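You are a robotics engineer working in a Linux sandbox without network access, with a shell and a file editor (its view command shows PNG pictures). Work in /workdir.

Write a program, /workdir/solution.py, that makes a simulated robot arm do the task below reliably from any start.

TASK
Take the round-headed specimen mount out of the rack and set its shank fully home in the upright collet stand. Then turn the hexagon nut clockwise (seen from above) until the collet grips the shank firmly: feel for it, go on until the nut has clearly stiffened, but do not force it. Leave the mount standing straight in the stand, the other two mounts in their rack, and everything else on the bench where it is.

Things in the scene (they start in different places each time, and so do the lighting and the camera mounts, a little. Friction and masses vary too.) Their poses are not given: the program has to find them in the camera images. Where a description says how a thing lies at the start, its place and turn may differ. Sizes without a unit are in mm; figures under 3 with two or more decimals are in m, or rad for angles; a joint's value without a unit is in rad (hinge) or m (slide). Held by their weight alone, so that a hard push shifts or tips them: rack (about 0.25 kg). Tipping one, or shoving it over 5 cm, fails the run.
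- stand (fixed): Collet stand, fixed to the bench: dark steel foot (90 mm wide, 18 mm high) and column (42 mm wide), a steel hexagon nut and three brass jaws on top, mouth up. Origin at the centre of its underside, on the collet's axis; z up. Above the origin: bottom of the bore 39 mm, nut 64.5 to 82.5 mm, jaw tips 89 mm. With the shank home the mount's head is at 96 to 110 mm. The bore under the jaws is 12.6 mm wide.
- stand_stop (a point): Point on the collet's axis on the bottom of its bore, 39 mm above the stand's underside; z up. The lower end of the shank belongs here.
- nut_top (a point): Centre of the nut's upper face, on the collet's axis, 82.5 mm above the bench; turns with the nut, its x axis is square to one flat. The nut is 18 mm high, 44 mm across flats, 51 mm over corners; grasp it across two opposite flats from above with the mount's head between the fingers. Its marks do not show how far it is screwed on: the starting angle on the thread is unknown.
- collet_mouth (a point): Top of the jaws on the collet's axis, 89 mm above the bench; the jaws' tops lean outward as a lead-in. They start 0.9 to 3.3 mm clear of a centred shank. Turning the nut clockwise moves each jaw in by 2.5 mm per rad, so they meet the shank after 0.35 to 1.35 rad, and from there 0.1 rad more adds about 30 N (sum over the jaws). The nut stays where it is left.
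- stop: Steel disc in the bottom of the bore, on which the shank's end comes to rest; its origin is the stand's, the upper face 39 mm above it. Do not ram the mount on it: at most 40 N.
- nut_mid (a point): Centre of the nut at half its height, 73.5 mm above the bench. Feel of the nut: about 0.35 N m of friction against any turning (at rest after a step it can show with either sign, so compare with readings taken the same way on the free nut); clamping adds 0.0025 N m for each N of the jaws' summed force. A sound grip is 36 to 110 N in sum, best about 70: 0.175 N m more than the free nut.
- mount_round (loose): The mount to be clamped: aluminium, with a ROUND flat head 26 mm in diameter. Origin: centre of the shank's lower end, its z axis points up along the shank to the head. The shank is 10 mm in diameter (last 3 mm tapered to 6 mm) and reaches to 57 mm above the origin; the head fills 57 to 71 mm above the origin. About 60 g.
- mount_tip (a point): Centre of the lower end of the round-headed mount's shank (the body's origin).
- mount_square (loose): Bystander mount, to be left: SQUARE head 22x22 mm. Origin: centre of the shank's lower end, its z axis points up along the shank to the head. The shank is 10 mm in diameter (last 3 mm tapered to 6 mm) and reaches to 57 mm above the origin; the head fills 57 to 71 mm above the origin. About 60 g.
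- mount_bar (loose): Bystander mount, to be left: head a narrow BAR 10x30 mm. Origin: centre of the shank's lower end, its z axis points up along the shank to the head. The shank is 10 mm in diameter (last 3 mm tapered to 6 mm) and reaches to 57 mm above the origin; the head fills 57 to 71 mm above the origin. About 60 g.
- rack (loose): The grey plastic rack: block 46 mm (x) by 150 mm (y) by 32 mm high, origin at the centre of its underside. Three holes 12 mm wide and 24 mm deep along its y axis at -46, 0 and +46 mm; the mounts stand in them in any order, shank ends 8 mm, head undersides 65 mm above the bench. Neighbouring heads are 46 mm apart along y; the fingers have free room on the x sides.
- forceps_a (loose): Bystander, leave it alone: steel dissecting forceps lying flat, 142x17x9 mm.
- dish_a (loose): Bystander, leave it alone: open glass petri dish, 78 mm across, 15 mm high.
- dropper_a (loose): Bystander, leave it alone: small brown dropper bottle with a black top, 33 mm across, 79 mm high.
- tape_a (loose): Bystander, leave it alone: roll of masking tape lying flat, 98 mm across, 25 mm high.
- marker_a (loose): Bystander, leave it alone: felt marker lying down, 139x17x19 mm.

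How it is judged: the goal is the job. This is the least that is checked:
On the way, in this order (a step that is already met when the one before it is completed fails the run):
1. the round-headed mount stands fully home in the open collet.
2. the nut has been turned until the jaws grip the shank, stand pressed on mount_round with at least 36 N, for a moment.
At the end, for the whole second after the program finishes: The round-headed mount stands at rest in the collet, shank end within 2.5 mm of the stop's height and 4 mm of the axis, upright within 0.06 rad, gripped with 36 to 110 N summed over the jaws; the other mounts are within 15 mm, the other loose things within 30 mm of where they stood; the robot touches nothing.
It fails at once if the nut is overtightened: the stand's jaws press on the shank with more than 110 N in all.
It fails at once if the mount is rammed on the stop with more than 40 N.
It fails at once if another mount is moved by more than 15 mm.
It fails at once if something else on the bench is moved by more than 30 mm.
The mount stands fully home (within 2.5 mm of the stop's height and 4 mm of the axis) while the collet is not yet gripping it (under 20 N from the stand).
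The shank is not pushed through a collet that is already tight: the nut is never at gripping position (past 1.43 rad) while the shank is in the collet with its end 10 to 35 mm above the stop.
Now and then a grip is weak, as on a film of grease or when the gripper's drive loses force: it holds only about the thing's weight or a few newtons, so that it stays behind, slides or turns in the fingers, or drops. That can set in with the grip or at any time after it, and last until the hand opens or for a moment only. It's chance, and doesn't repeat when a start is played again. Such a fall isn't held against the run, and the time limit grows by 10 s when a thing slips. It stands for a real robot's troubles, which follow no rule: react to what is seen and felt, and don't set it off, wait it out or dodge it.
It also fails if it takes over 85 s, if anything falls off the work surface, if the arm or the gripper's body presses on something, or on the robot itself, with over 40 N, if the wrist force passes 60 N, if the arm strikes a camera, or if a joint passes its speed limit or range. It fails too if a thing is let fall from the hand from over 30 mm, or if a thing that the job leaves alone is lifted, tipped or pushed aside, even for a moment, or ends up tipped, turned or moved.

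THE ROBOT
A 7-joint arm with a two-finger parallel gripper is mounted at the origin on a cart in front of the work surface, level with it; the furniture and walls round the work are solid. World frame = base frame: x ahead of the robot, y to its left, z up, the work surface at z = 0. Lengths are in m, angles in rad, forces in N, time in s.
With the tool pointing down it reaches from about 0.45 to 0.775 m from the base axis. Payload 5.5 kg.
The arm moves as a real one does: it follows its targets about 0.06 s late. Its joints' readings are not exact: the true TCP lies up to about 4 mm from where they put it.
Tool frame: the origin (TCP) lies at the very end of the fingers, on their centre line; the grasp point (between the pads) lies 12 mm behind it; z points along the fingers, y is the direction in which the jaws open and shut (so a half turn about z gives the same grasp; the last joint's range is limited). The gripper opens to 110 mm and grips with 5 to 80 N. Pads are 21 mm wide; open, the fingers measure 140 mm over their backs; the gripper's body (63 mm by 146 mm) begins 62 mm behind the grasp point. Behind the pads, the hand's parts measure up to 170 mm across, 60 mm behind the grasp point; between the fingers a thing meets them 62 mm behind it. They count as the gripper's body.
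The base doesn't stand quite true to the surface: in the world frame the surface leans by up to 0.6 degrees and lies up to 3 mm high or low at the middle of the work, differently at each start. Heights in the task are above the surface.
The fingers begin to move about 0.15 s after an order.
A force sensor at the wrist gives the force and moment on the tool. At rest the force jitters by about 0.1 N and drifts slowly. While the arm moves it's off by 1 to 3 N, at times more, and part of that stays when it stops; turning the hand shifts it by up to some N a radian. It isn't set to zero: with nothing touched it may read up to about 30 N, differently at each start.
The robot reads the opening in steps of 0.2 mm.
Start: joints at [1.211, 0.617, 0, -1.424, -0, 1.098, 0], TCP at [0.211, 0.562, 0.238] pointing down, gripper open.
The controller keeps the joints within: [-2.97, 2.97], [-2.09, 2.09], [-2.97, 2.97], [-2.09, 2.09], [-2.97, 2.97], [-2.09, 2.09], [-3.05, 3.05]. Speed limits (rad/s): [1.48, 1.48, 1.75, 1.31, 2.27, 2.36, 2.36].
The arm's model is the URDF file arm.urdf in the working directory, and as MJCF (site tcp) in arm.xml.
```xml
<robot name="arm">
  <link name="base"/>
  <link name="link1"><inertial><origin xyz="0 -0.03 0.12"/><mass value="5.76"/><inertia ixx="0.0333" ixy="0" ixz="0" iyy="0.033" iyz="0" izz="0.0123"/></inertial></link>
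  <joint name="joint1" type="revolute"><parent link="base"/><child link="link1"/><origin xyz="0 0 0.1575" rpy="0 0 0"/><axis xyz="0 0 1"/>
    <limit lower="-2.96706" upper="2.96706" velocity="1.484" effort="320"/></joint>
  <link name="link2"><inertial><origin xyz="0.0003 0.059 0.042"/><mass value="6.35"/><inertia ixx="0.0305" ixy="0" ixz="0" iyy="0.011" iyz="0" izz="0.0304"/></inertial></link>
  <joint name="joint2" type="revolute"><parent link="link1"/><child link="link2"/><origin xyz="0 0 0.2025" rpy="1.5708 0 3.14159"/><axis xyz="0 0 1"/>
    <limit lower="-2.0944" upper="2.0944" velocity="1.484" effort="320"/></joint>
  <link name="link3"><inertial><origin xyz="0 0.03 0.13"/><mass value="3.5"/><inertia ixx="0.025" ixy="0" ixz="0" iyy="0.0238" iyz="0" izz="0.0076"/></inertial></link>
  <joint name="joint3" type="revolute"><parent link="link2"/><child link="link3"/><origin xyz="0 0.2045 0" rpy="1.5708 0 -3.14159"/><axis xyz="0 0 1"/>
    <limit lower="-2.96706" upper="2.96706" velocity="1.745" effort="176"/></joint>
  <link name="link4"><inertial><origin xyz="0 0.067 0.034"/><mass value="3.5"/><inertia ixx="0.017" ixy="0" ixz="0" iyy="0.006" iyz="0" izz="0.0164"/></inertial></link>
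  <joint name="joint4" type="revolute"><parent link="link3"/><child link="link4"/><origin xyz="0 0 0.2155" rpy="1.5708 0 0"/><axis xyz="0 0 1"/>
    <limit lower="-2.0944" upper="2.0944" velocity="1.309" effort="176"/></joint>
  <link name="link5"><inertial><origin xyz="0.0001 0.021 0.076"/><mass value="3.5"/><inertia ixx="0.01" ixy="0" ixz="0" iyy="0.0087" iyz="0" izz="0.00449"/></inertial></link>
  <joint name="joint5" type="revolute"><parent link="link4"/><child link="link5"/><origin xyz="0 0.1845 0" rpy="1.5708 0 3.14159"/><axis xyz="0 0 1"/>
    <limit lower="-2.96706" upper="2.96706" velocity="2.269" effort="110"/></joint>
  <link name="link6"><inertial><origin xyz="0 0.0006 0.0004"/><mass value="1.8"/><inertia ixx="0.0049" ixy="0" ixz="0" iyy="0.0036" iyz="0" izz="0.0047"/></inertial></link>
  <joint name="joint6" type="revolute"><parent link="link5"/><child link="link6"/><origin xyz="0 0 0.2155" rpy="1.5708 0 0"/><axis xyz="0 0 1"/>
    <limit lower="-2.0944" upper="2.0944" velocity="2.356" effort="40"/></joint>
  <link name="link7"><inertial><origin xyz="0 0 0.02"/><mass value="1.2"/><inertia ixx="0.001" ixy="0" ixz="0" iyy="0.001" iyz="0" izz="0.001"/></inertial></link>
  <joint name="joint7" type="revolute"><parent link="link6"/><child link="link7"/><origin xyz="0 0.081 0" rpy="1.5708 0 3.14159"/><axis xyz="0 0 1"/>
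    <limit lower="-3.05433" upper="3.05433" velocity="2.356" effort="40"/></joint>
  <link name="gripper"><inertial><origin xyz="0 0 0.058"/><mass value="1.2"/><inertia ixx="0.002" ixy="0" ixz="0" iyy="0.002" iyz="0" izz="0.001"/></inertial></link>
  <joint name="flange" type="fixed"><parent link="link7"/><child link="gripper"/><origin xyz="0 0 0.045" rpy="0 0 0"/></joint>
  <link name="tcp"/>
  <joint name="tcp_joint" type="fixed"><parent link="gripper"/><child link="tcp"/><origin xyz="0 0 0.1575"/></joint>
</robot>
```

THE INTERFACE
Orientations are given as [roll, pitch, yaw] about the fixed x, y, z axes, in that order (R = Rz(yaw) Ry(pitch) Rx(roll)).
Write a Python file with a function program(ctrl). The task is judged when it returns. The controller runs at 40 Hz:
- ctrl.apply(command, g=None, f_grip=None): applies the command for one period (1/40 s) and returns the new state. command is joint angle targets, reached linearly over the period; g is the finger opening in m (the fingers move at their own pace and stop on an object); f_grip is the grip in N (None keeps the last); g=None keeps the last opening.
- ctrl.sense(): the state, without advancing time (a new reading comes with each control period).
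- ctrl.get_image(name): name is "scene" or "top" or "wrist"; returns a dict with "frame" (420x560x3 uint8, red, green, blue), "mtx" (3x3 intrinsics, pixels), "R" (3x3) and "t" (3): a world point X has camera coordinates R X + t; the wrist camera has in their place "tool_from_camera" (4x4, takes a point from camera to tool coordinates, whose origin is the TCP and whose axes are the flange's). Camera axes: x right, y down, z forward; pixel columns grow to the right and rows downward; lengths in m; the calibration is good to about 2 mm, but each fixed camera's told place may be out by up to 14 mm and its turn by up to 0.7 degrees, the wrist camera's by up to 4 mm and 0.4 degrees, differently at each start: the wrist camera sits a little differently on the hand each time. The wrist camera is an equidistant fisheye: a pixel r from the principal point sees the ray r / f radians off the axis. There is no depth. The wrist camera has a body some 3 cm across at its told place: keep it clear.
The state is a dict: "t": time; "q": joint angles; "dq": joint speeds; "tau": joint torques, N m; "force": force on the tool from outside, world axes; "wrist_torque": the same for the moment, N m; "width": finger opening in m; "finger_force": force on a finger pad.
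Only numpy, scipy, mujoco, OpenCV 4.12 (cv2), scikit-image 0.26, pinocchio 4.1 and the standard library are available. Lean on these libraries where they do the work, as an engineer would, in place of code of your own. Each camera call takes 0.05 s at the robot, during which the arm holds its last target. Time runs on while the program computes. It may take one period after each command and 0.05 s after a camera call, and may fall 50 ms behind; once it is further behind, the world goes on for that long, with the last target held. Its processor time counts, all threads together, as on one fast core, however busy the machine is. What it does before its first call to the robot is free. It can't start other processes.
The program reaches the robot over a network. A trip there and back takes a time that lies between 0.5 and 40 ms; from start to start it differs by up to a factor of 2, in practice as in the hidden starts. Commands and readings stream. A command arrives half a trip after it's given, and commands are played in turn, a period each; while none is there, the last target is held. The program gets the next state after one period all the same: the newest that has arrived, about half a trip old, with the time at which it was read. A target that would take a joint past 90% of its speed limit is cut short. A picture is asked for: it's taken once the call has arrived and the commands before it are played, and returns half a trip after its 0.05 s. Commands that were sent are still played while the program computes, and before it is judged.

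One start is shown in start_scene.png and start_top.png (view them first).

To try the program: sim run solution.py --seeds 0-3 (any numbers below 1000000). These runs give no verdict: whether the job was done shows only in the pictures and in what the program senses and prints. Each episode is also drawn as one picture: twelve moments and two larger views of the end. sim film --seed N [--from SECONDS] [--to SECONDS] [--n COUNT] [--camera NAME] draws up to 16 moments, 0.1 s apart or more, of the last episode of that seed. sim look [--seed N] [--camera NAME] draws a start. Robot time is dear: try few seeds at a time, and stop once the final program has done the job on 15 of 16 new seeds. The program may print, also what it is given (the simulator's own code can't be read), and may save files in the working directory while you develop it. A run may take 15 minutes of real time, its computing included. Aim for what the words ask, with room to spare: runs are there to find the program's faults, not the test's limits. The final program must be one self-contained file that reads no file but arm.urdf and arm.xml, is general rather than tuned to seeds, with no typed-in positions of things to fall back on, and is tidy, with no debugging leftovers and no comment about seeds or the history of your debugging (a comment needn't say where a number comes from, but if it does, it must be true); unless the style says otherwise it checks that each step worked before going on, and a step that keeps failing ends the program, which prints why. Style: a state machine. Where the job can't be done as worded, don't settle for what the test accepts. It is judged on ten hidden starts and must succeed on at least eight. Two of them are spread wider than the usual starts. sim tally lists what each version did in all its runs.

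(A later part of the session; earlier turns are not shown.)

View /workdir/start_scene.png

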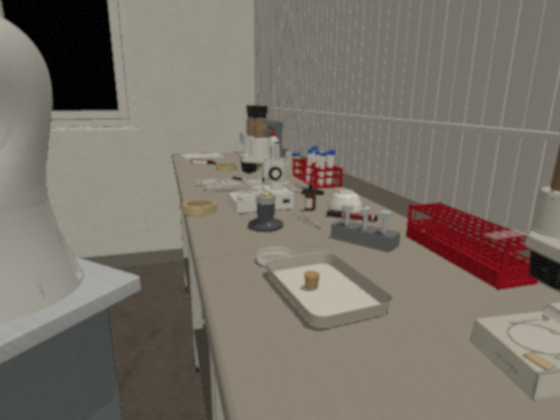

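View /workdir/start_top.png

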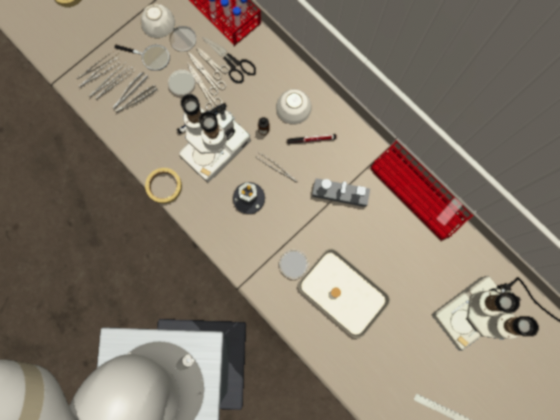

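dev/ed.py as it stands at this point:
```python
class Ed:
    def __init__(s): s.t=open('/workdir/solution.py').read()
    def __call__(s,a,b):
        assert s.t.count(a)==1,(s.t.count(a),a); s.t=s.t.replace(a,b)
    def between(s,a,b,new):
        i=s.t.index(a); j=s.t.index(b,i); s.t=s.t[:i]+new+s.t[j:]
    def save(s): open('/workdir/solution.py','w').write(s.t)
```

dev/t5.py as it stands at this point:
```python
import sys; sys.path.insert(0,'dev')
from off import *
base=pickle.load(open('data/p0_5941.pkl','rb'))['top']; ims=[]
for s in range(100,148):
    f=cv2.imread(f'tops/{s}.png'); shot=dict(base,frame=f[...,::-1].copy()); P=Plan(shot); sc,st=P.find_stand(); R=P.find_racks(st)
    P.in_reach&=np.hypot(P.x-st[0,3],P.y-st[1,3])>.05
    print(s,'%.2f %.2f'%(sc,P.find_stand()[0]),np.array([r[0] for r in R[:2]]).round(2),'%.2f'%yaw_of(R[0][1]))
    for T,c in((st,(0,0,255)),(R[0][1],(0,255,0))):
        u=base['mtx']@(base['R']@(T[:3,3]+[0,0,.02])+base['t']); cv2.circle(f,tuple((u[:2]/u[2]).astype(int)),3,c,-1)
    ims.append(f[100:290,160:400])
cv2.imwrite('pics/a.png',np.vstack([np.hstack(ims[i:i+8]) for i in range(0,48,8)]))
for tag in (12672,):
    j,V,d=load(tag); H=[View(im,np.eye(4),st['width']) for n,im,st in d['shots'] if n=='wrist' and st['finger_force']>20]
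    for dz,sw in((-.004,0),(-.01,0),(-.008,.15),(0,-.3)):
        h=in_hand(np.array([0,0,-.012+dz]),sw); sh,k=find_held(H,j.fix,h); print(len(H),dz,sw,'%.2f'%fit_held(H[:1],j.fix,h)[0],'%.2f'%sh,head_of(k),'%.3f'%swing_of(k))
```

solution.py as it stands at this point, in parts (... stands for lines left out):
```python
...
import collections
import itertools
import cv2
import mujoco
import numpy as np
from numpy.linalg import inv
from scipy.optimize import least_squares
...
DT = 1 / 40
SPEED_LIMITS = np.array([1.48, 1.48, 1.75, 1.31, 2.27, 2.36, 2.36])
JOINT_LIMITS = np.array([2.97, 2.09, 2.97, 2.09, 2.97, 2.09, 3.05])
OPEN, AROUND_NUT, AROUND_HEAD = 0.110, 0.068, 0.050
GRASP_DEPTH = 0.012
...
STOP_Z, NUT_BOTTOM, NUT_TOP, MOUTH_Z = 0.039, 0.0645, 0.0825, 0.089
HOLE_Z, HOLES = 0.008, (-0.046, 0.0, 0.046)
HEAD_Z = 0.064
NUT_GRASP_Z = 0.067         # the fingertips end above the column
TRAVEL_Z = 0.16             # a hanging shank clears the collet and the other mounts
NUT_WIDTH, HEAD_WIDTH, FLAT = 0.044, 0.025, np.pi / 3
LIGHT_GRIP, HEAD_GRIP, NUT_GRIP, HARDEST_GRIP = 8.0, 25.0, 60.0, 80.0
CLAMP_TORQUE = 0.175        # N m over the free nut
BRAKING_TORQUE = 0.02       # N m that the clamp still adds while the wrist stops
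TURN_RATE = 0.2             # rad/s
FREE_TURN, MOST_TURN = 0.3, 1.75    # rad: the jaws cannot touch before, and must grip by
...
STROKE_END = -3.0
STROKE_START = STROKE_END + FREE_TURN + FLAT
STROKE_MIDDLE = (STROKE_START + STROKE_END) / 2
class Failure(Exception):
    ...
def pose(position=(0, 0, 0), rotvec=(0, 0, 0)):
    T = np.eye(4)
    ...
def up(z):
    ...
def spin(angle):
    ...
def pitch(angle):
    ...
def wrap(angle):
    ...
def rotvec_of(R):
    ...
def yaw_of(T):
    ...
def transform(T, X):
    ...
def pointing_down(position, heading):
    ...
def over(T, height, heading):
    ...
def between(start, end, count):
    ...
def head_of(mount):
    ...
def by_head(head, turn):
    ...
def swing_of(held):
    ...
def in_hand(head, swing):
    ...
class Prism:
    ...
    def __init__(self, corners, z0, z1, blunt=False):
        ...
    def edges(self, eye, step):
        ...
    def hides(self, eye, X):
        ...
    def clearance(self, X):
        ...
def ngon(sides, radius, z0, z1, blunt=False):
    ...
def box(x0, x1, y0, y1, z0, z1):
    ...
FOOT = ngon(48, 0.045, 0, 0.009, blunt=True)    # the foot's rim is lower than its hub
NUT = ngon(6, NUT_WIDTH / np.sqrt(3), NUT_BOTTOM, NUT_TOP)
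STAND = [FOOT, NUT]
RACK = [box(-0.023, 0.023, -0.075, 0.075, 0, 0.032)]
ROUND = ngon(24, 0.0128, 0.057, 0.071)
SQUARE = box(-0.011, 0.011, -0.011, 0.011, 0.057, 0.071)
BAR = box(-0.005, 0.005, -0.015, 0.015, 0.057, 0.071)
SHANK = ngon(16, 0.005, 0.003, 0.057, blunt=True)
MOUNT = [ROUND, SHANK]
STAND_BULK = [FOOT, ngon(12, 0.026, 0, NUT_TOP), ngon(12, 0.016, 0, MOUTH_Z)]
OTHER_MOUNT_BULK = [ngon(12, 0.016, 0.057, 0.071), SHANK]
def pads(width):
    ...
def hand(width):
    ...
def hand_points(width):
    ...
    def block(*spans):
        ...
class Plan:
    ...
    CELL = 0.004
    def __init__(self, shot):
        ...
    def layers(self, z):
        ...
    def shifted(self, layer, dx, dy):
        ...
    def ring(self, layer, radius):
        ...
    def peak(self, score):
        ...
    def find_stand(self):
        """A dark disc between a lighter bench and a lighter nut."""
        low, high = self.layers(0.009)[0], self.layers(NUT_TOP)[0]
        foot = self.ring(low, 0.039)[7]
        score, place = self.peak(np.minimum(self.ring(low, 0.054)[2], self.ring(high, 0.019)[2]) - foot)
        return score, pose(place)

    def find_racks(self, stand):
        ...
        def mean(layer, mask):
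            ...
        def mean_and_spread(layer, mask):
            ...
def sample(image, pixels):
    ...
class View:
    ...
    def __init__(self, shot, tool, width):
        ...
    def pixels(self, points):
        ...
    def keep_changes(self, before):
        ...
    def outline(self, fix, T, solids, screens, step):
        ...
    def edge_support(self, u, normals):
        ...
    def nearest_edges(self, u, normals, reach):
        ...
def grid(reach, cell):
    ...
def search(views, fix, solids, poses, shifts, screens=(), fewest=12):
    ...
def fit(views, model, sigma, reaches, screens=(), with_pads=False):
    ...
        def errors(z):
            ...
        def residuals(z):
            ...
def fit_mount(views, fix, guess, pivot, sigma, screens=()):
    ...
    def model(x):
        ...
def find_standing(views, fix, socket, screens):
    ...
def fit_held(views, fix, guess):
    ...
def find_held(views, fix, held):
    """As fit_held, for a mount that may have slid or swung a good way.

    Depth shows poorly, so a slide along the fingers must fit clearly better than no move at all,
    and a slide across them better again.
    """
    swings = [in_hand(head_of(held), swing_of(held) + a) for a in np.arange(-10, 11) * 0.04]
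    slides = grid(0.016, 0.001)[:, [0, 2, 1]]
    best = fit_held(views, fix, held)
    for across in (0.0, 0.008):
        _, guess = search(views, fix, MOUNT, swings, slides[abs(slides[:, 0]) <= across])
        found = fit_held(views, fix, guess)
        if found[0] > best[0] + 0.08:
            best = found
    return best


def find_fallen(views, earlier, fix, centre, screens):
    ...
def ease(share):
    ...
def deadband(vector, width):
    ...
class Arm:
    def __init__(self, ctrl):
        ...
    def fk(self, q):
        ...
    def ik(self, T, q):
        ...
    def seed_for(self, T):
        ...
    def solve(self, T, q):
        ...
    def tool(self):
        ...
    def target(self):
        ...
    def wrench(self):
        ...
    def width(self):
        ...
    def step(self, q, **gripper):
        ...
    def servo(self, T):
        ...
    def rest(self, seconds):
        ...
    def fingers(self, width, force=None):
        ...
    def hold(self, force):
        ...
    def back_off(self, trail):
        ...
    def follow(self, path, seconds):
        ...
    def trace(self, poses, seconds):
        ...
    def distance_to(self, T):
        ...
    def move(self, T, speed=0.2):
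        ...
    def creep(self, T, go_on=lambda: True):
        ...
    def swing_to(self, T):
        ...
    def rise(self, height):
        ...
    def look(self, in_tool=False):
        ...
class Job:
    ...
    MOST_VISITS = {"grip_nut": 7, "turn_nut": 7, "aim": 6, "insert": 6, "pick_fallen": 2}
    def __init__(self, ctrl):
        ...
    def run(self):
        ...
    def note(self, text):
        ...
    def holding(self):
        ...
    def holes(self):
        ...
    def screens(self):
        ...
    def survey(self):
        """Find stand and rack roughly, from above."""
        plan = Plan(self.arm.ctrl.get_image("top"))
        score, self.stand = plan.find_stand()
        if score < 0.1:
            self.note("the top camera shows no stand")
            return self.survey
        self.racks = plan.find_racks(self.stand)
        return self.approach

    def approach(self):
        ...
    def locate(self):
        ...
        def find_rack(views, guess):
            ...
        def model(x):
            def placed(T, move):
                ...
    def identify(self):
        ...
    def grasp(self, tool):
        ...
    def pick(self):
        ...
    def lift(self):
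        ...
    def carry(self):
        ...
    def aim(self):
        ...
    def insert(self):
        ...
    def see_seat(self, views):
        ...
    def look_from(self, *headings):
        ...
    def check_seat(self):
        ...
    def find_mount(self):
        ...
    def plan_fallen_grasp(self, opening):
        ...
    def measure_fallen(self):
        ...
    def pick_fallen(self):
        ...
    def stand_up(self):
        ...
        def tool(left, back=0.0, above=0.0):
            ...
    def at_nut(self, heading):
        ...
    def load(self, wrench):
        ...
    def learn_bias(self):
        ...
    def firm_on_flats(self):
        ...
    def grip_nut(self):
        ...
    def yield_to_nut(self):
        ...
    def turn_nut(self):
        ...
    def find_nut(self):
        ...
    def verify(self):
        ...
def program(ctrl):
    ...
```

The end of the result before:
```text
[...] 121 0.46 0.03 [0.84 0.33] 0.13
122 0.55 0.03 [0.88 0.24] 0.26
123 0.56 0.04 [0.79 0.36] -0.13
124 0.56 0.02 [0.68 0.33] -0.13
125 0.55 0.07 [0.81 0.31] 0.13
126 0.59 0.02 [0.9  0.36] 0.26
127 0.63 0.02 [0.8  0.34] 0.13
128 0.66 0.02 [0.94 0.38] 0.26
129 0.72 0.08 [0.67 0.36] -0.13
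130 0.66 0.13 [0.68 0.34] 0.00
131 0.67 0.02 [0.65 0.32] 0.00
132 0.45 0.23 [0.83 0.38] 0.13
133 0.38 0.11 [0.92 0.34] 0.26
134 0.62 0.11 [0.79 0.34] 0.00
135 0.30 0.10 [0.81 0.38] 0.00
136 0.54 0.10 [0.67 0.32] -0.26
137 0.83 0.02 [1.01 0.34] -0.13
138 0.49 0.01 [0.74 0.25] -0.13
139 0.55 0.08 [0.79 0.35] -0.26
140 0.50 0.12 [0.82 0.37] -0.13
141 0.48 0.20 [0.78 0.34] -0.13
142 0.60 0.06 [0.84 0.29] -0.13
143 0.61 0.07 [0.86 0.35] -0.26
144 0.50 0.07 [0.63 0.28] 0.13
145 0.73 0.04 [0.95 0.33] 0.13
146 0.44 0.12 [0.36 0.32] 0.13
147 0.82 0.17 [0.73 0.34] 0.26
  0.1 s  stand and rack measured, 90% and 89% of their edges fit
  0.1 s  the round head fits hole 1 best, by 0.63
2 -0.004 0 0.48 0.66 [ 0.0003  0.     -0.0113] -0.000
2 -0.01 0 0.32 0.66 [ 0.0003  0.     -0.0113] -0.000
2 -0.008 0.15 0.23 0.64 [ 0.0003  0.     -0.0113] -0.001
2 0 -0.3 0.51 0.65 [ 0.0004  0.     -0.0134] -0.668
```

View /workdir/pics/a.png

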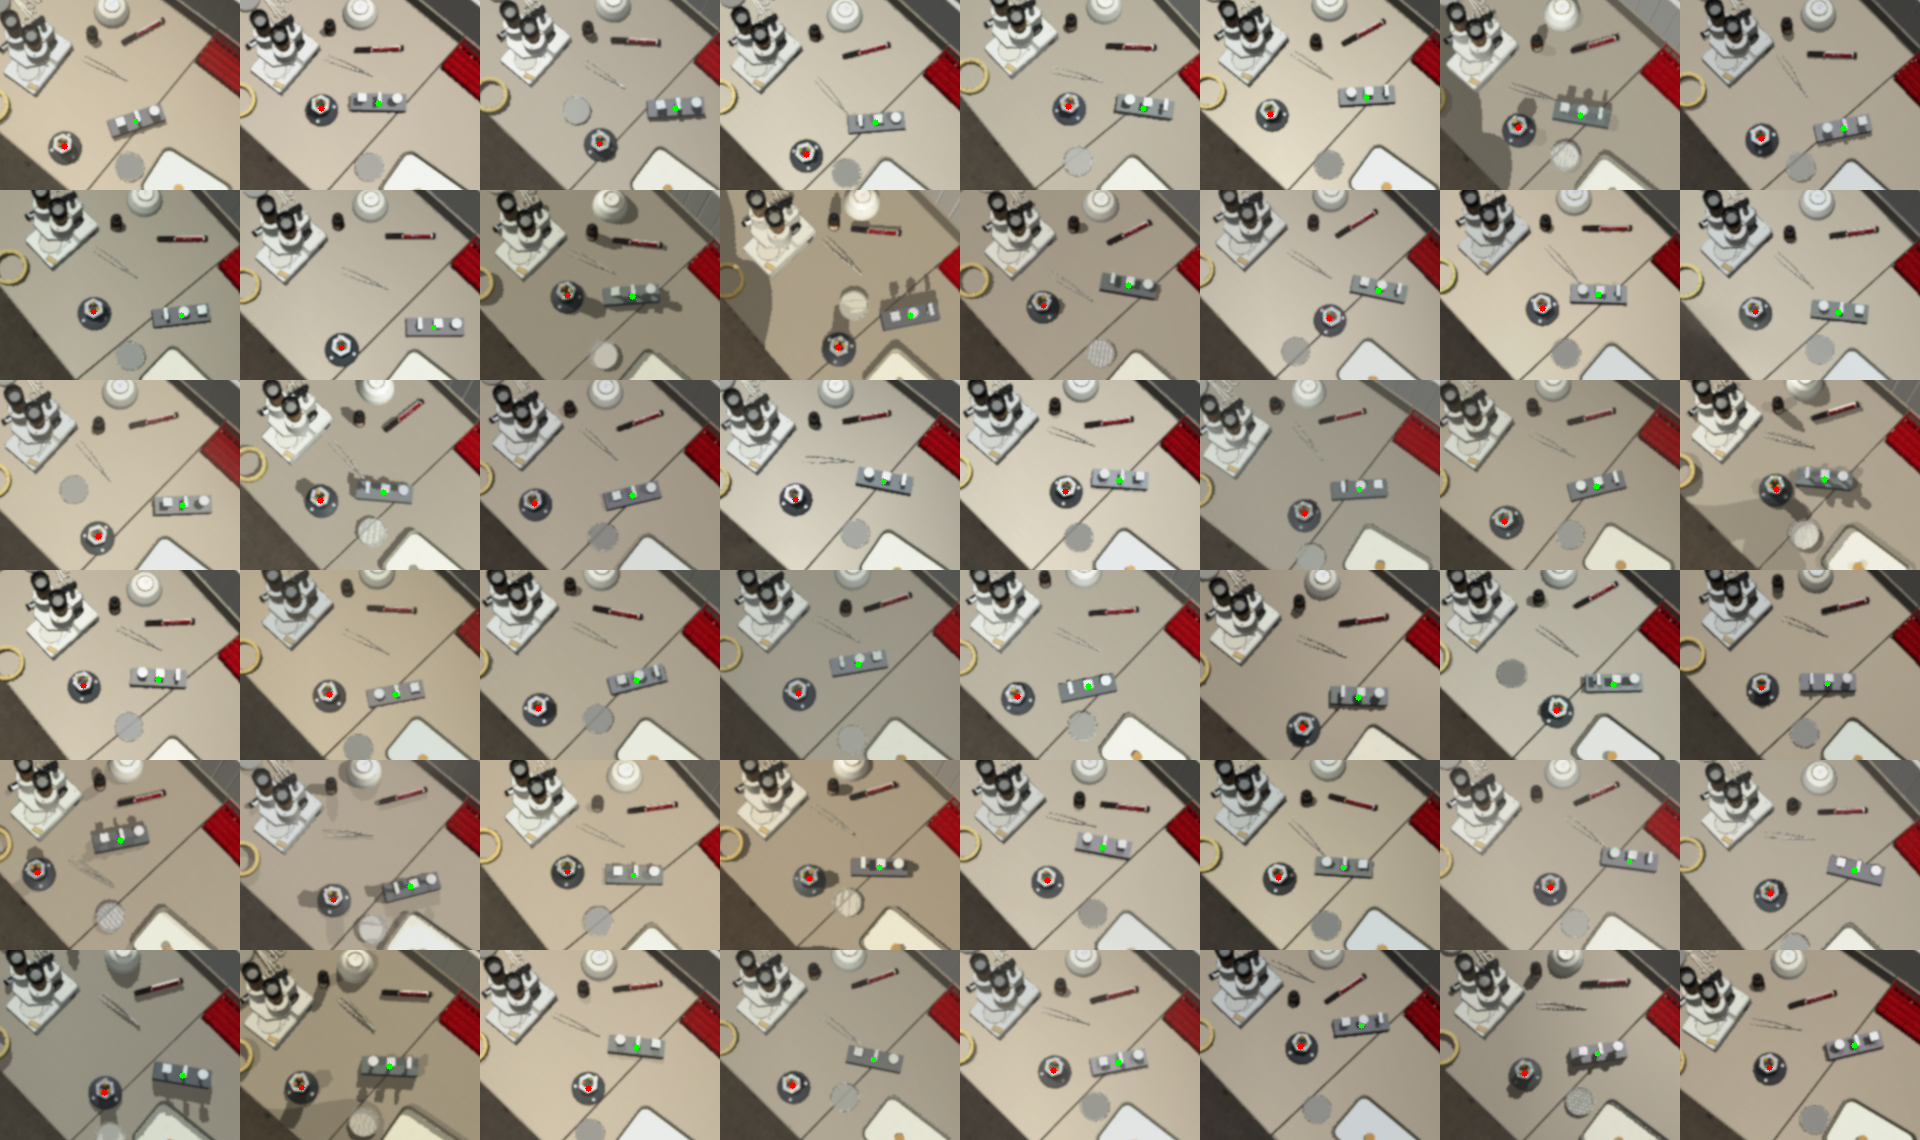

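```bash
cd /workdir; python - <<'E'
import sys; sys.path.insert(0,'dev')
from ed import Ed
r=Ed()
r.between('''        """A dark disc between''','''        return score, pose(place)''','''        """A dark disc between a lighter bench and a lighter nut, with brass in the middle."""
        (low, _), (high, warm) = self.layers(0.009), self.layers(NUT_TOP)
        contrast = np.minimum(self.ring(low, 0.054)[2], self.ring(high, 0.019)[2]) - self.ring(low, 0.039)[7]
        brass = self.ring(warm, 0.008)[8] - self.ring(warm, 0.024)[6]
        score, place = self.peak(contrast + np.minimum(brass, 0.25))
''')
r('if score < 0.1:','if score < 0.3:')
r('''    swings = [in_hand(head_of(held), swing_of(held) + a) for a in np.arange(-10, 11) * 0.04]
''','''    swings = [in_hand(head_of(held), a) for a in np.arange(-7, 11) * 0.04]
''')
r.save()
E
OMP_NUM_THREADS=1 OPENBLAS_NUM_THREADS=1 python dev/t5.py > /tmp/o; head -48 /tmp/o | awk '{print $2}' | sort -n | head -3; head -48 /tmp/o | awk '{print $3}' | sort -n | tail -3; tail -4 /tmp/o; awk 'length>120' solution.py; cat solution.py
```

```text
0.55
0.59
0.63
0.25
0.26
0.31
2 -0.004 0 0.48 0.66 [ 0.0003  0.     -0.0113] -0.000
2 -0.01 0 0.32 0.66 [ 0.0003  0.     -0.0113] -0.000
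2 -0.008 0.15 0.23 0.66 [ 0.0003  0.     -0.0113] -0.000
2 0 -0.3 0.51 0.66 [ 0.0003  0.     -0.0113] -0.000
"""Move the round-headed mount from its rack into the collet stand and tighten the nut by feel."""
import collections
import itertools

import cv2
import mujoco
import numpy as np
from numpy.linalg import inv
from scipy.optimize import least_squares

cv2.setNumThreads(1)

DT = 1 / 40
SPEED_LIMITS = np.array([1.48, 1.48, 1.75, 1.31, 2.27, 2.36, 2.36])
JOINT_LIMITS = np.array([2.97, 2.09, 2.97, 2.09, 2.97, 2.09, 3.05])
OPEN, AROUND_NUT, AROUND_HEAD = 0.110, 0.068, 0.050
GRASP_DEPTH = 0.012

# Heights above the stand's, the rack's and the mount's own origin.
STOP_Z, NUT_BOTTOM, NUT_TOP, MOUTH_Z = 0.039, 0.0645, 0.0825, 0.089
HOLE_Z, HOLES = 0.008, (-0.046, 0.0, 0.046)
HEAD_Z = 0.064
NUT_GRASP_Z = 0.067         # the fingertips end above the column
TRAVEL_Z = 0.16             # a hanging shank clears the collet and the other mounts
NUT_WIDTH, HEAD_WIDTH, FLAT = 0.044, 0.025, np.pi / 3

LIGHT_GRIP, HEAD_GRIP, NUT_GRIP, HARDEST_GRIP = 8.0, 25.0, 60.0, 80.0
CLAMP_TORQUE = 0.175        # N m over the free nut
BRAKING_TORQUE = 0.02       # N m that the clamp still adds while the wrist stops
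TURN_RATE = 0.2             # rad/s
FREE_TURN, MOST_TURN = 0.3, 1.75    # rad: the jaws cannot touch before, and must grip by

# A "heading" is the compass direction from the tool's axis to the wrist camera. Over the stand
# it stays between these two, so that the camera and the hand's wide ends swing over the robot's
# side of the bench and keep away from the tall instruments on it.
STROKE_END = -3.0
STROKE_START = STROKE_END + FREE_TURN + FLAT
STROKE_MIDDLE = (STROKE_START + STROKE_END) / 2


class Failure(Exception):
    """The job cannot go on."""


# ---------------------------------------------------------------- geometry

def pose(position=(0, 0, 0), rotvec=(0, 0, 0)):
    T = np.eye(4)
    T[:3, :3] = cv2.Rodrigues(np.array(rotvec, float))[0]
    T[:3, 3] = position
    return T


def up(z):
    return pose((0, 0, z))


def spin(angle):
    return pose(rotvec=(0, 0, angle))


def pitch(angle):
    return pose(rotvec=(0, angle, 0))


def wrap(angle):
    return (angle + np.pi) % (2 * np.pi) - np.pi


def rotvec_of(R):
    quat, vec = np.zeros(4), np.zeros(3)
    mujoco.mju_mat2Quat(quat, np.ascontiguousarray(R).ravel())
    mujoco.mju_quat2Vel(vec, quat, 1.0)
    return vec


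def yaw_of(T):
    return np.arctan2(T[1, 0], T[0, 0])


def transform(T, X):
    return X @ T[:3, :3].T + T[:3, 3]


def pointing_down(position, heading):
    return pose(position) @ spin(heading) @ pitch(np.pi)


def over(T, height, heading):
    """Tool pose on the z axis of T, pointing down it."""
    return T @ pointing_down((0, 0, height), heading - yaw_of(T))


def between(start, end, count):
    """Evenly spaced poses that lead from start to end."""
    turn, shift = rotvec_of(start[:3, :3].T @ end[:3, :3]), end[:3, 3] - start[:3, 3]
    return [pose(s * shift) @ start @ pose(rotvec=s * turn) for s in np.arange(1, count + 1) / count]


def head_of(mount):
    return transform(mount, np.array([0, 0, HEAD_Z]))


def by_head(head, turn):
    """Pose of a mount that is turned so and has its head's centre there."""
    return pose(head) @ turn @ up(-HEAD_Z)


def swing_of(held):
    """How far the held mount's shank is swung from the tool's axis towards the camera."""
    return np.arctan2(held[0, 2], -held[2, 2])


def in_hand(head, swing):
    """Tool coordinates of a mount that lies between the pads."""
    return by_head((head[0], 0, head[2]), pitch(np.pi - swing))


class Prism:
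    """Convex prism along z; the corners go counter-clockwise. A blunt one shows only its outline."""

    def __init__(self, corners, z0, z1, blunt=False):
        self.blunt = blunt
        self.a = np.array(corners, float)
        self.b = np.roll(self.a, -1, axis=0)
        self.z = (z0, z1)
        e = self.b - self.a
        n = np.c_[e[:, 1], -e[:, 0]] / np.linalg.norm(e, axis=1)[:, None]
        self.normals = np.r_[np.c_[n, np.zeros(len(n))], [[0, 0, -1], [0, 0, 1]]]
        self.offsets = np.r_[(n * self.a).sum(1), -z0, z1]

    def edges(self, eye, step):
        """Points on the edges that show from the eye, and the edges' directions there."""
        front = self.normals @ eye > self.offsets
        side, segments = front[:-2], []
        for z, cap in zip(self.z, front[-2:]):
            show = side != cap if self.blunt else side | cap
            level = np.full(show.sum(), z)
            segments.append(np.c_[self.a[show], level, self.b[show], level])
        corners = self.a[side != np.roll(side, 1)]
        ones = np.ones(len(corners))
        segments = np.vstack([*segments, np.c_[corners, ones * self.z[0], corners, ones * self.z[1]]])
        along = segments[:, 3:] - segments[:, :3]
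        length = np.linalg.norm(along, axis=1)
        count = np.maximum(1, np.round(length / step)).astype(int)
        k = np.repeat(np.arange(len(count)), count)
        share = (np.arange(len(k)) - (np.cumsum(count) - count)[k] + 0.5) / count[k]
        return segments[k, :3] + share[:, None] * along[k], along[k] / length[k, None]

    def hides(self, eye, X):
        """Which of the points X the prism hides from the eye."""
        gap = self.offsets - 1e-4 - X @ self.normals.T
        rate = (eye - X) @ self.normals.T
        rate[abs(rate) < 1e-12] = 1e-12
        t = gap / rate
        return np.where(rate < 0, t, 0).max(1) < np.where(rate > 0, t, 1).min(1)

    def clearance(self, X):
        """A lower bound on the distance to the nearest of the points X; negative if one is inside."""
        return (X @ self.normals.T - self.offsets).max(1).min()


def ngon(sides, radius, z0, z1, blunt=False):
    a = (np.arange(sides) + 0.5) * 2 * np.pi / sides
    return Prism(radius * np.c_[np.cos(a), np.sin(a)], z0, z1, blunt)


def box(x0, x1, y0, y1, z0, z1):
    return Prism([(x0, y0), (x1, y0), (x1, y1), (x0, y1)], z0, z1)


FOOT = ngon(48, 0.045, 0, 0.009, blunt=True)    # the foot's rim is lower than its hub
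NUT = ngon(6, NUT_WIDTH / np.sqrt(3), NUT_BOTTOM, NUT_TOP)
STAND = [FOOT, NUT]
RACK = [box(-0.023, 0.023, -0.075, 0.075, 0, 0.032)]
ROUND = ngon(24, 0.0128, 0.057, 0.071)
SQUARE = box(-0.011, 0.011, -0.011, 0.011, 0.057, 0.071)
BAR = box(-0.005, 0.005, -0.015, 0.015, 0.057, 0.071)
SHANK = ngon(16, 0.005, 0.003, 0.057, blunt=True)
MOUNT = [ROUND, SHANK]
STAND_BULK = [FOOT, ngon(12, 0.026, 0, NUT_TOP), ngon(12, 0.016, 0, MOUTH_Z)]
OTHER_MOUNT_BULK = [ngon(12, 0.016, 0.057, 0.071), SHANK]


def pads(width):
    w = width / 2
    return [box(-0.0105, 0.0105, y, y + 0.0028, -0.026, 0) for y in (w, -w - 0.0028)]


def hand(width):
    """What blocks the wrist camera's view, in tool coordinates."""
    w = width / 2
    fingers = [box(-0.012, 0.012, y, y + 0.017, -0.09, 0.001) for y in (w, -w - 0.017)]
    return [*fingers, box(-0.033, 0.033, -0.09, 0.09, -0.12, -0.087)]


def hand_points(width):
    """Points throughout the fingers, the gripper's body and the camera, in tool coordinates."""
    def block(*spans):
        axes = [np.linspace(a, b, int((b - a) / 0.008) + 2) for a, b in spans]
        return np.array(list(itertools.product(*axes)))

    w = width / 2
    return np.vstack([*[block((-0.011, 0.011), (y, y + 0.015), (-0.072, 0)) for y in (w, -w - 0.015)],
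                      block((-0.032, 0.032), (-0.073, 0.073), (-0.11, -0.073)),
                      block((-0.1, -0.06), (-0.012, 0.028), (-0.158, -0.118))])


# ---------------------------------------------------------------- top camera

class Plan:
    """The top picture laid out on a grid over the arm's reach."""
    CELL = 0.004

    def __init__(self, shot):
        self.shot = shot
        self.x, self.y = np.meshgrid(np.arange(0.1, 0.92, self.CELL),
                                     np.arange(-0.92, 0.5, self.CELL), indexing="ij")
        self.in_reach = abs(np.hypot(self.x, self.y) - 0.61) < 0.23

    def layers(self, z):
        """Log brightness and log red-to-blue ratio of the plane at height z."""
        X = np.dstack([self.x, self.y, np.full_like(self.x, z)])
        u = (X @ self.shot["R"].T + self.shot["t"]) @ self.shot["mtx"].T
        colour = np.log(sample(self.shot["frame"], u[..., :2] / u[..., 2:]).astype(np.float32) + 8)
        return colour.mean(2), colour[..., 0] - colour[..., 2]

    def shifted(self, layer, dx, dy):
        shift = np.float32([[1, 0, -dy / self.CELL], [0, 1, -dx / self.CELL]])
        return cv2.warpAffine(layer, shift, layer.shape[::-1], borderMode=cv2.BORDER_REPLICATE)

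    def ring(self, layer, radius):
        """Twelve values on a circle round every cell, in rising order."""
        return np.sort([self.shifted(layer, radius * np.cos(a), radius * np.sin(a))
                        for a in np.arange(12) * np.pi / 6], axis=0)

    def peak(self, score):
        i = np.unravel_index(np.where(self.in_reach, score, -9).argmax(), score.shape)
        return score[i], np.array([self.x[i], self.y[i], 0])

    def find_stand(self):
        """A dark disc between a lighter bench and a lighter nut, with brass in the middle."""
        (low, _), (high, warm) = self.layers(0.009), self.layers(NUT_TOP)
        contrast = np.minimum(self.ring(low, 0.054)[2], self.ring(high, 0.019)[2]) - self.ring(low, 0.039)[7]
        brass = self.ring(warm, 0.008)[8] - self.ring(warm, 0.024)[6]
        score, place = self.peak(contrast + np.minimum(brass, 0.25))
        return score, pose(place)

    def find_racks(self, stand):
        """The likeliest places of a plain grey oblong with three bright spots in a row above it."""
        light, warm = self.layers(0.032)
        heads = cv2.GaussianBlur(self.layers(HOLE_Z + 0.071)[0], (0, 0), 0.6)
        a, b = np.mgrid[-24:25, -24:25] * self.CELL
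        apart = np.hypot(self.x - stand[0, 3], self.y - stand[1, 3]) > 0.07

        def mean(layer, mask):
            return cv2.filter2D(layer, -1, np.float32(mask / mask.sum()))

        def mean_and_spread(layer, mask):
            m = mean(layer, mask)
            return m, np.sqrt(np.maximum(mean(layer ** 2, mask) - m ** 2, 0))

        found = []
        for yaw in np.arange(-12, 12) * np.pi / 24:
            c, s = np.cos(yaw), np.sin(yaw)
            u, v = abs(a * c + b * s), abs(b * c - a * s)
            block = (u < 0.021) & (v < 0.073)
            bare = block & (np.minimum(np.hypot(u, v), np.hypot(u, v - HOLES[2])) > 0.02)
            rim = (u < 0.036) & (v < 0.088) & ((u > 0.027) | (v > 0.079))
            grey, grey_spread = mean_and_spread(light, bare)
            tint, tint_spread = mean_and_spread(warm, block)
            spots = np.min([self.shifted(heads, -y * s, y * c) for y in HOLES], axis=0)
            score = (np.minimum(spots - grey, 0.4) + np.minimum(mean(light, rim) - grey, 0.3) - grey_spread
                     + 3 * (np.minimum(mean(warm, rim) - tint, 0.2) - tint_spread))
            score, place = self.peak(np.where(apart, score, -9))
            found.append((score, pose(place) @ spin(yaw)))
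        distinct = []
        for score, T in sorted(found, key=lambda f: -f[0]):
            if all(np.linalg.norm(T[:2, 3] - other[:2, 3]) > 0.02 for _, other in distinct):
                distinct.append((score, T))
        return distinct[:4]


# ---------------------------------------------------------------- wrist camera

def sample(image, pixels):
    return cv2.remap(image, np.float32(pixels), None, cv2.INTER_LINEAR, borderMode=cv2.BORDER_REPLICATE)


class View:
    """A wrist picture and the tool's pose when it was taken."""

    def __init__(self, shot, tool, width):
        self.image = shot["frame"].astype(np.float32)
        self.mtx, self.tool, self.width = shot["mtx"], tool, width
        self.told_camera = tool @ shot["tool_from_camera"]
        smooth = cv2.GaussianBlur(np.log(self.image + 10), (0, 0), 1.0)
        self.gx = cv2.Sobel(smooth, -1, 1, 0, scale=1 / 8)
        self.gy = cv2.Sobel(smooth, -1, 0, 1, scale=1 / 8)
        self.hand = (tool, hand(width))

    def pixels(self, points):
        """Fisheye projection of points in camera coordinates."""
        r = np.hypot(points[..., 0], points[..., 1]) + 1e-12
        scale = self.mtx[0, 0] * np.arctan2(r, points[..., 2]) / r
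        return points[..., :2] * scale[..., None] + self.mtx[:2, 2]

    def keep_changes(self, before):
        """Forget the edges that an earlier picture from the same pose had; returns what changed."""
        change = abs(cv2.GaussianBlur(np.log((self.image + 10) / (before.image + 10)), (0, 0), 1.0))
        changed = np.float32(change.max(2) > 0.08)
        near = cv2.dilate(changed, np.ones((5, 5)))[..., None]
        self.gx, self.gy = self.gx * near, self.gy * near
        return changed

    def outline(self, fix, T, solids, screens, step):
        """Visible edge points of the solids at T: own coordinates, pixels and image normals."""
        to_camera = inv(self.told_camera @ fix) @ T
        eye = inv(to_camera)[:3, 3]
        X, along = map(np.vstack, zip(*[s.edges(eye, step) for s in solids]))
        u = self.pixels(transform(to_camera, X))
        t = self.pixels(transform(to_camera, X + 1e-4 * along)) - u
        keep = (u > 8).all(1) & (u < np.array(self.image.shape[1::-1]) - 9).all(1)
        for screen, parts in [(T, solids), *screens]:
            M = inv(screen) @ T
            for part in parts:
                keep &= ~part.hides(transform(M, eye), transform(M, X))
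        normals = np.c_[t[:, 1], -t[:, 0]] / (np.linalg.norm(t, axis=1)[:, None] + 1e-12)
        return X[keep], u[keep], normals[keep]

    def edge_support(self, u, normals):
        """From 0 to 1: how clearly the picture has an edge with the given normal at each pixel."""
        gx, gy = sample(self.gx, u), sample(self.gy, u)
        nx, ny = normals[:, :1], normals[:, 1:]
        across = np.linalg.norm(gx * nx + gy * ny, axis=-1)
        along = np.linalg.norm(gx * ny - gy * nx, axis=-1)
        return np.clip((across - 1.5 * along) / 0.05, 0, 1)

    def nearest_edges(self, u, normals, reach):
        """Sub-pixel edge points within reach along the normals, and which of them are clear."""
        s = np.arange(-reach - 1.5, reach + 1.51, 0.5)
        line = u[:, None] + s[:, None] * normals[:, None]
        tangent = np.c_[-normals[:, 1], normals[:, 0]][:, None]
        profile = sum(sample(self.image, line + k * tangent) for k in (-1, 0, 1)) / 3
        jump = np.linalg.norm(profile[:, 4:] - profile[:, :-4], axis=2)
        level = profile[:, 3:-3].mean(2) + 10
        s, a, b, c = s[3:-3], jump[:, :-2], jump[:, 1:-1], jump[:, 2:]
        merit = np.minimum(b / level, 0.5) * ((b >= a) & (b > c)) * np.exp(-(s / reach) ** 2)
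        i = np.arange(len(u)), merit.argmax(1)
        offset = s[i[1]] + 0.25 * (a[i] - c[i]) / np.minimum(a[i] - 2 * b[i] + c[i], -1e-6)
< truncated lines 361-815 >
....target
        high = low @ up(low[2, 3] - TRAVEL_Z)
        arm.move(high, speed=0.11)
        if not self.holding():
            return self.find_mount
        if arm.grip_gave:
            self.note("the grip gave way during the lift")
            arm.move(low @ up(-0.045), speed=0.12)
            arm.creep(low, self.holding)
            if arm.target[2, 3] < low[2, 3] + 0.02 or not self.holding():
                return self.find_mount
            arm.move(high)
        return self.carry

    def carry(self):
        self.arm.swing_to(over(self.stand, TRAVEL_Z, STROKE_MIDDLE))
        return self.aim

    def aim(self):
        """See how the mount sits in the fingers and line its shank up over the collet."""
        arm = self.arm
        views = [arm.look(in_tool=True)]
        share, held = fit_held(views, self.fix, self.held)
        if share < 0.75 and self.holding():
            # Against another background it shows whether the mount moved or the picture was poor.
            arm.move(over(self.stand, TRAVEL_Z, STROKE_MIDDLE) @ pose((-0.015 * self.visits["aim"], 0.02, 0)))
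            views.append(arm.look(in_tool=True))
            share, held = find_held(views, self.fix, self.held)
        if not self.holding():
            return self.find_mount
        if share < 0.5:
            self.note("the mount does not show clearly in the hand")
            return self.aim
        slide = np.linalg.norm(head_of(held) - head_of(self.held))
        self.note(f"in the hand the mount has slid {slide * 1000:.1f} mm and hangs {swing_of(held):.2f} rad off")
        self.held = held
        upright = self.stand @ spin(STROKE_MIDDLE - yaw_of(self.stand))
        arm.move(upright @ up(MOUTH_Z + 0.004) @ inv(held), speed=0.1)
        return self.insert

    def insert(self):
        """Lower the shank into the collet, yielding sideways, until it meets the stop."""
        arm, axis = self.arm, self.stand[:3, 2]
        free, target = arm.rest(0.15), arm.target
        for _ in range(round(8 / DT)):
            height = (inv(self.stand) @ arm.tool @ self.held)[2, 3] - STOP_Z
            force = (arm.wrench - free)[:3]
            push = force @ axis
            if push > 4.0 or height < -0.008 or not self.holding():
                break
            speed = np.clip(3 * (height - 0.004), 0.005, 0.02)
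            target[:3, 3] += DT * (0.001 * deadband(force - push * axis, 1.0) - speed * axis)
            arm.servo(target)
        if not self.holding():
            return self.find_mount
        self.note(f"the shank stopped {height * 1000:.1f} mm above the stop, pushed with {push:.1f} N")
        if height > 0.015:
            arm.move(up(TRAVEL_Z - target[2, 3]) @ target, speed=0.08)
            return self.aim
        arm.fingers(AROUND_NUT)
        return self.check_seat

    def see_seat(self, views):
        """The mount in the stand's coordinates if it stands home in the collet, else None."""
        share, mount = find_standing(views, self.fix, self.stand @ up(STOP_Z), self.screens())
        seat = inv(self.stand) @ mount
        self.note(f"mount in the collet: {share:.0%} of its edges fit, {(seat[2, 3] - STOP_Z) * 1000:.1f} mm "
                  f"above the stop, leaning {np.arccos(seat[2, 2]):.3f} rad")
        return seat if share > 0.45 and abs(seat[2, 3] - STOP_Z) < 0.0025 else None

    def look_from(self, *headings):
        """Rise off the stand and take a picture of it from each heading."""
        self.arm.rise(0.115)
        views = []
        for heading in headings:
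            self.arm.move(over(self.stand, 0.12, heading))
            views.append(self.arm.look())
        return views

    def check_seat(self):
        aside = 0.15 * (self.visits["check_seat"] - 1)
        seat = self.see_seat(self.look_from(STROKE_START - aside, STROKE_END + aside))
        return self.find_mount if seat is None else self.learn_bias

    # ---- getting a lost mount back

    def find_mount(self):
        """Take the first pictures again and see where the mount has gone."""
        arm = self.arm
        self.note("looking for the mount")
        arm.fingers(min(arm.width + 0.01, AROUND_HEAD))
        arm.rise(0.135)
        arm.fingers(OPEN)
        earlier, views = self.views[:3], []
        for before in earlier:
            arm.swing_to(before.tool)
            views.append(arm.look())
        _, rack = search(views[2:], self.fix, RACK, [self.rack @ spin(a) for a in np.arange(-4, 5) * 0.02],
                         grid(0.012, 0.001))
        (x, y, turn), (share,) = fit(views, lambda x: (self.fix, [(rack @ pose((*x[:2], 0)) @ spin(x[2]), RACK)]),
                                     [0.003, 0.003, 0.03], (3, 2))
        if share > 0.55:
            self.rack = rack @ pose((x, y, 0)) @ spin(turn)
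        sockets = (self.holes()[self.hole], self.stand @ up(STOP_Z), self.stand @ up(NUT_BOTTOM))
        found = [find_standing(views, self.fix, socket, self.screens()) for socket in sockets]
        best = int(np.argmax([share for share, _ in found]))
        if found[best][0] > 0.55:
            self.note(f"the mount stands {('in the rack', 'in the collet', 'high in the collet')[best]}")
            self.mount, self.sightings = found[best][1], views
            arm.fingers(AROUND_NUT)
            return self.check_seat if best == 1 else self.pick
        centre = (self.stand[:3, 3] + self.rack[:3, 3]) / 2
        share, self.mount = find_fallen(views, earlier, self.fix, centre, self.screens())
        if share < 0.3:
            self.note("the mount is nowhere to be seen")
            return self.find_mount
        self.note(f"the mount lies with its head at {head_of(self.mount).round(3)}")
        self.sightings = views
        return self.pick_fallen

    def plan_fallen_grasp(self, opening):
        """A tool pose across the lying head, camera on the shank's side, clear of stand and rack."""
        head, shank = head_of(self.mount), -self.mount[:3, 2]
        bearing = np.arctan2(head[1], head[0])
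        heading = bearing - np.clip(wrap(bearing - np.arctan2(shank[1], shank[0])), -3.0, 3.0)
        things = [(self.stand, STAND_BULK), (self.rack, RACK)]
        things += [(hole, OTHER_MOUNT_BULK) for k, hole in enumerate(self.holes()) if k != self.hole]
        points = hand_points(opening)
        for lean, along in itertools.product((0, -0.3, -0.6, 0.3), (0, 0.004, -0.004)):
            # A shallow grasp keeps the gripper's body above the other things on the bench.
            tool = pose(head) @ spin(heading) @ pitch(lean) @ pointing_down((along, 0, -0.005), 0)
            swept = np.vstack([transform(up(z) @ tool, points) for z in (0, 0.02, 0.04)])
            room = min(part.clearance(transform(inv(T), swept)) for T, parts in things for part in parts)
            room = min(room, transform(inv(self.stand), swept)[:, 2].min())
            if room > 0.001 and self.arm.ik(tool, self.arm.seed_for(tool)) is not None:
                return tool
        raise Failure("the fallen mount lies where the fingers cannot get round its head")

    def measure_fallen(self):
        views, fix, screens = self.sightings, self.fix, self.screens()
        turns = [self.mount @ up(HEAD_Z) @ pose(rotvec=r) @ up(-HEAD_Z) for r in grid(0.12, 0.06)]
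        shifts = np.vstack([grid(0.0045, 0.0015) + (0, 0, z) for z in (-0.003, 0, 0.003, 0.006)])
        _, guess = search(views, fix, MOUNT, turns, shifts, screens)
        share, self.mount = fit_mount(views, fix, guess, HEAD_Z, [0.003] * 3 + [0.1] * 2, screens)
        self.note(f"fallen mount measured, {share:.0%} of its edges fit")
        return share > 0.4

    def pick_fallen(self):
        """Lift the lying mount by its head."""
        arm, opening = self.arm, 0.033
        if not self.measure_fallen():
            return self.find_mount
        hover = up(0.11) @ self.plan_fallen_grasp(opening)
        arm.fingers(opening)
        turning_place = pose((*(self.rack - hover)[:2, 3], 0.02)) @ hover
        arm.swing_to(turning_place)
        # Only the lane from rack to stand is known to be free, so the hand creeps once it leaves it.
        lane = np.linspace(self.rack[:2, 3], self.stand[:2, 3], 50) - hover[:2, 3]
        to_lane = min(lane, key=np.linalg.norm)
        arm.move(pose((*deadband(to_lane, 0.04), 0)) @ hover)
        if not arm.creep(hover):
            raise Failure("the fallen mount lies too close to something tall")
        self.sightings.append(arm.look())
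        if not (self.measure_fallen() and self.grasp(self.plan_fallen_grasp(opening))):
            arm.fingers(opening)
            arm.move(hover)
            arm.move(turning_place)
            return self.find_mount
        arm.move(hover)
        arm.move(turning_place)
        return self.stand_up if self.holding() else self.find_mount

    def stand_up(self):
        """Swing the shank into line with the fingers by leaning its tip on a flat of the nut."""
        arm, head, swing = self.arm, head_of(self.held), swing_of(self.held)
        first = STROKE_MIDDLE + 0.35
        heading = first + (yaw_of(self.stand) - first) % FLAT
        tip = self.stand @ spin(heading - yaw_of(self.stand)) @ pose((-NUT_WIDTH / 2 - 0.005, 0, 0.07))
        slant = min(swing, 0.7)

        def tool(left, back=0.0, above=0.0):
            return tip @ pose((-back, 0, above)) @ pitch(-slant * left) @ inv(in_hand(head, swing * left))

        arm.swing_to(tool(1, 0.01, 0.05))
        arm.move(tool(1, 0.01), speed=0.1)
        if not self.holding():
            return self.find_mount
        if arm.state["finger_force"] > 0.9 * (HARDEST_GRIP if arm.grip_gave else HEAD_GRIP):
            arm.fingers(0.0, LIGHT_GRIP)
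        arm.move(tool(1), speed=0.03)
        arm.trace([tool(left) for left in np.linspace(0.95, 0, 20)], 2.0)
        arm.hold(HARDEST_GRIP if arm.grip_gave else HEAD_GRIP)
        self.held = in_hand(head, 0)
        arm.move(tool(0, 0.005, 0.04))
        return self.carry if self.holding() else self.find_mount

    # ---- tightening

    def at_nut(self, heading):
        return over(self.stand, NUT_GRASP_Z, heading)

    def load(self, wrench):
        return wrench - self.zero - np.polyval(self.bias, self.heading)

    def learn_bias(self):
        """Turn the open hand round the nut, to learn how the sensor shifts with the heading."""
        arm = self.arm
        arm.move(over(self.stand, MOUTH_Z, STROKE_END))
        if not arm.creep(self.at_nut(STROKE_END)):
            self.note("the fingers met something on the way to the nut")
            return self.check_seat
        headings, readings = np.linspace(STROKE_END, STROKE_START, 100), []
        for heading in headings:
            arm.servo(self.at_nut(heading))
            readings.append(arm.wrench)
        self.bias = np.polyfit(headings, readings, 2)
        return self.grip_nut

    def firm_on_flats(self):
        return abs(self.arm.width - NUT_WIDTH) < 0.0008 and self.arm.state["finger_force"] > 0.5 * NUT_GRIP

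    def grip_nut(self):
        """Close on two flats, as they lie when the heading points at a corner."""
        arm = self.arm
        self.heading = STROKE_START - (STROKE_START - yaw_of(self.stand) - FLAT / 2) % FLAT
        arm.move(self.at_nut(self.heading))
        self.zero = arm.rest(0.4) - np.polyval(self.bias, self.heading)
        arm.fingers(0.0, LIGHT_GRIP)
        for _ in range(round(2 / DT)):
            if np.linalg.norm(self.load(arm.wrench)[:2]) < 3.0:
                break
            self.yield_to_nut()
        if abs(arm.width - NUT_WIDTH) < 0.002:
            arm.fingers(0.0, NUT_GRIP)
            if self.firm_on_flats():
                return self.turn_nut
        self.note(f"no firm grip on the nut's flats: {arm.width * 1000:.1f} mm, {arm.state['finger_force']:.0f} N")
        return self.find_nut

    def yield_to_nut(self):
        """One period at the present heading, drifting to where the nut pushes the hand."""
        self.stand[:2, 3] += DT * 0.0002 * deadband(self.load(self.arm.wrench)[:2], 1.5)
        self.arm.servo(self.at_nut(self.heading))

    def turn_nut(self):
        """One clockwise stroke, cut short when the nut has stiffened or the grip gives."""
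        arm, torques, rise = self.arm, [], 0.0
        while self.heading > STROKE_END and rise < CLAMP_TORQUE - BRAKING_TORQUE:
            self.heading -= TURN_RATE * DT
            self.turned += TURN_RATE * DT
            self.stand = self.stand @ spin(-TURN_RATE * DT)
            self.yield_to_nut()
            if not self.firm_on_flats():
                self.note("the fingers gave way on the nut")
                return self.find_nut
            torques.append(self.load(arm.wrench)[3:] @ self.stand[:3, 2])
            if len(torques) > 8 and len(self.free_torques) < (FREE_TURN - 0.08) / (TURN_RATE * DT):
                self.free_torques.append(torques[-1])
            elif len(torques) > 8:
                rise = np.mean(torques[-4:]) - np.median(self.free_torques)
            if self.turned > MOST_TURN or torques[-1] > 0.75:
                arm.fingers(AROUND_NUT)
                arm.rise(TRAVEL_Z)
                raise Failure(f"the nut reads {torques[-1]:.2f} N m after {self.turned:.2f} rad, unlike a sound grip")
        arm.rest(0.15)
        arm.fingers(AROUND_NUT)
        self.note(f"nut turned {self.turned:.2f} rad, {rise:.3f} N m stiffer than its free "
                  f"{np.median(self.free_torques):.3f} N m")
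        return self.grip_nut if rise < CLAMP_TORQUE - BRAKING_TORQUE else self.verify

    def find_nut(self):
        """Let go and see how the nut's flats lie now."""
        arm = self.arm
        arm.fingers(AROUND_NUT)
        views = self.look_from(self.heading)
        screens = [(self.stand @ up(STOP_Z), MOUNT)]
        _, guess = search(views, self.fix, [NUT], [self.stand @ spin(a) for a in np.arange(-12, 12) * FLAT / 24],
                          grid(0.002, 0.001), screens)
        guess[:3, 3] = self.stand[:3, 3]
        (turn,), (share,) = fit(views, lambda x: (self.fix, [(guess @ spin(x[0]), [NUT])]), [0.1], (3, 2), screens)
        if share < 0.4:
            self.heading = STROKE_START - 0.4 * self.visits["find_nut"]
            return self.find_nut
        self.turned -= wrap(yaw_of(guess) + turn - yaw_of(self.stand))
        self.stand = guess @ spin(turn)
        arm.move(self.at_nut(self.heading), speed=0.1)
        return self.grip_nut

    def verify(self):
        """Leave the stand and check the result."""
        aside = 0.15 * self.visits["verify"]
        seat = self.see_seat(self.look_from(STROKE_START - aside, STROKE_END + aside))
        if seat is None or np.arccos(seat[2, 2]) > 0.06:
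            return self.verify
        self.arm.rise(TRAVEL_Z)
        self.note("done: the mount stands clamped in the collet")
        return None


def program(ctrl):
    job = Job(ctrl)
    try:
        job.run()
    except Failure as reason:
        job.note(f"stopped: {reason}")
```

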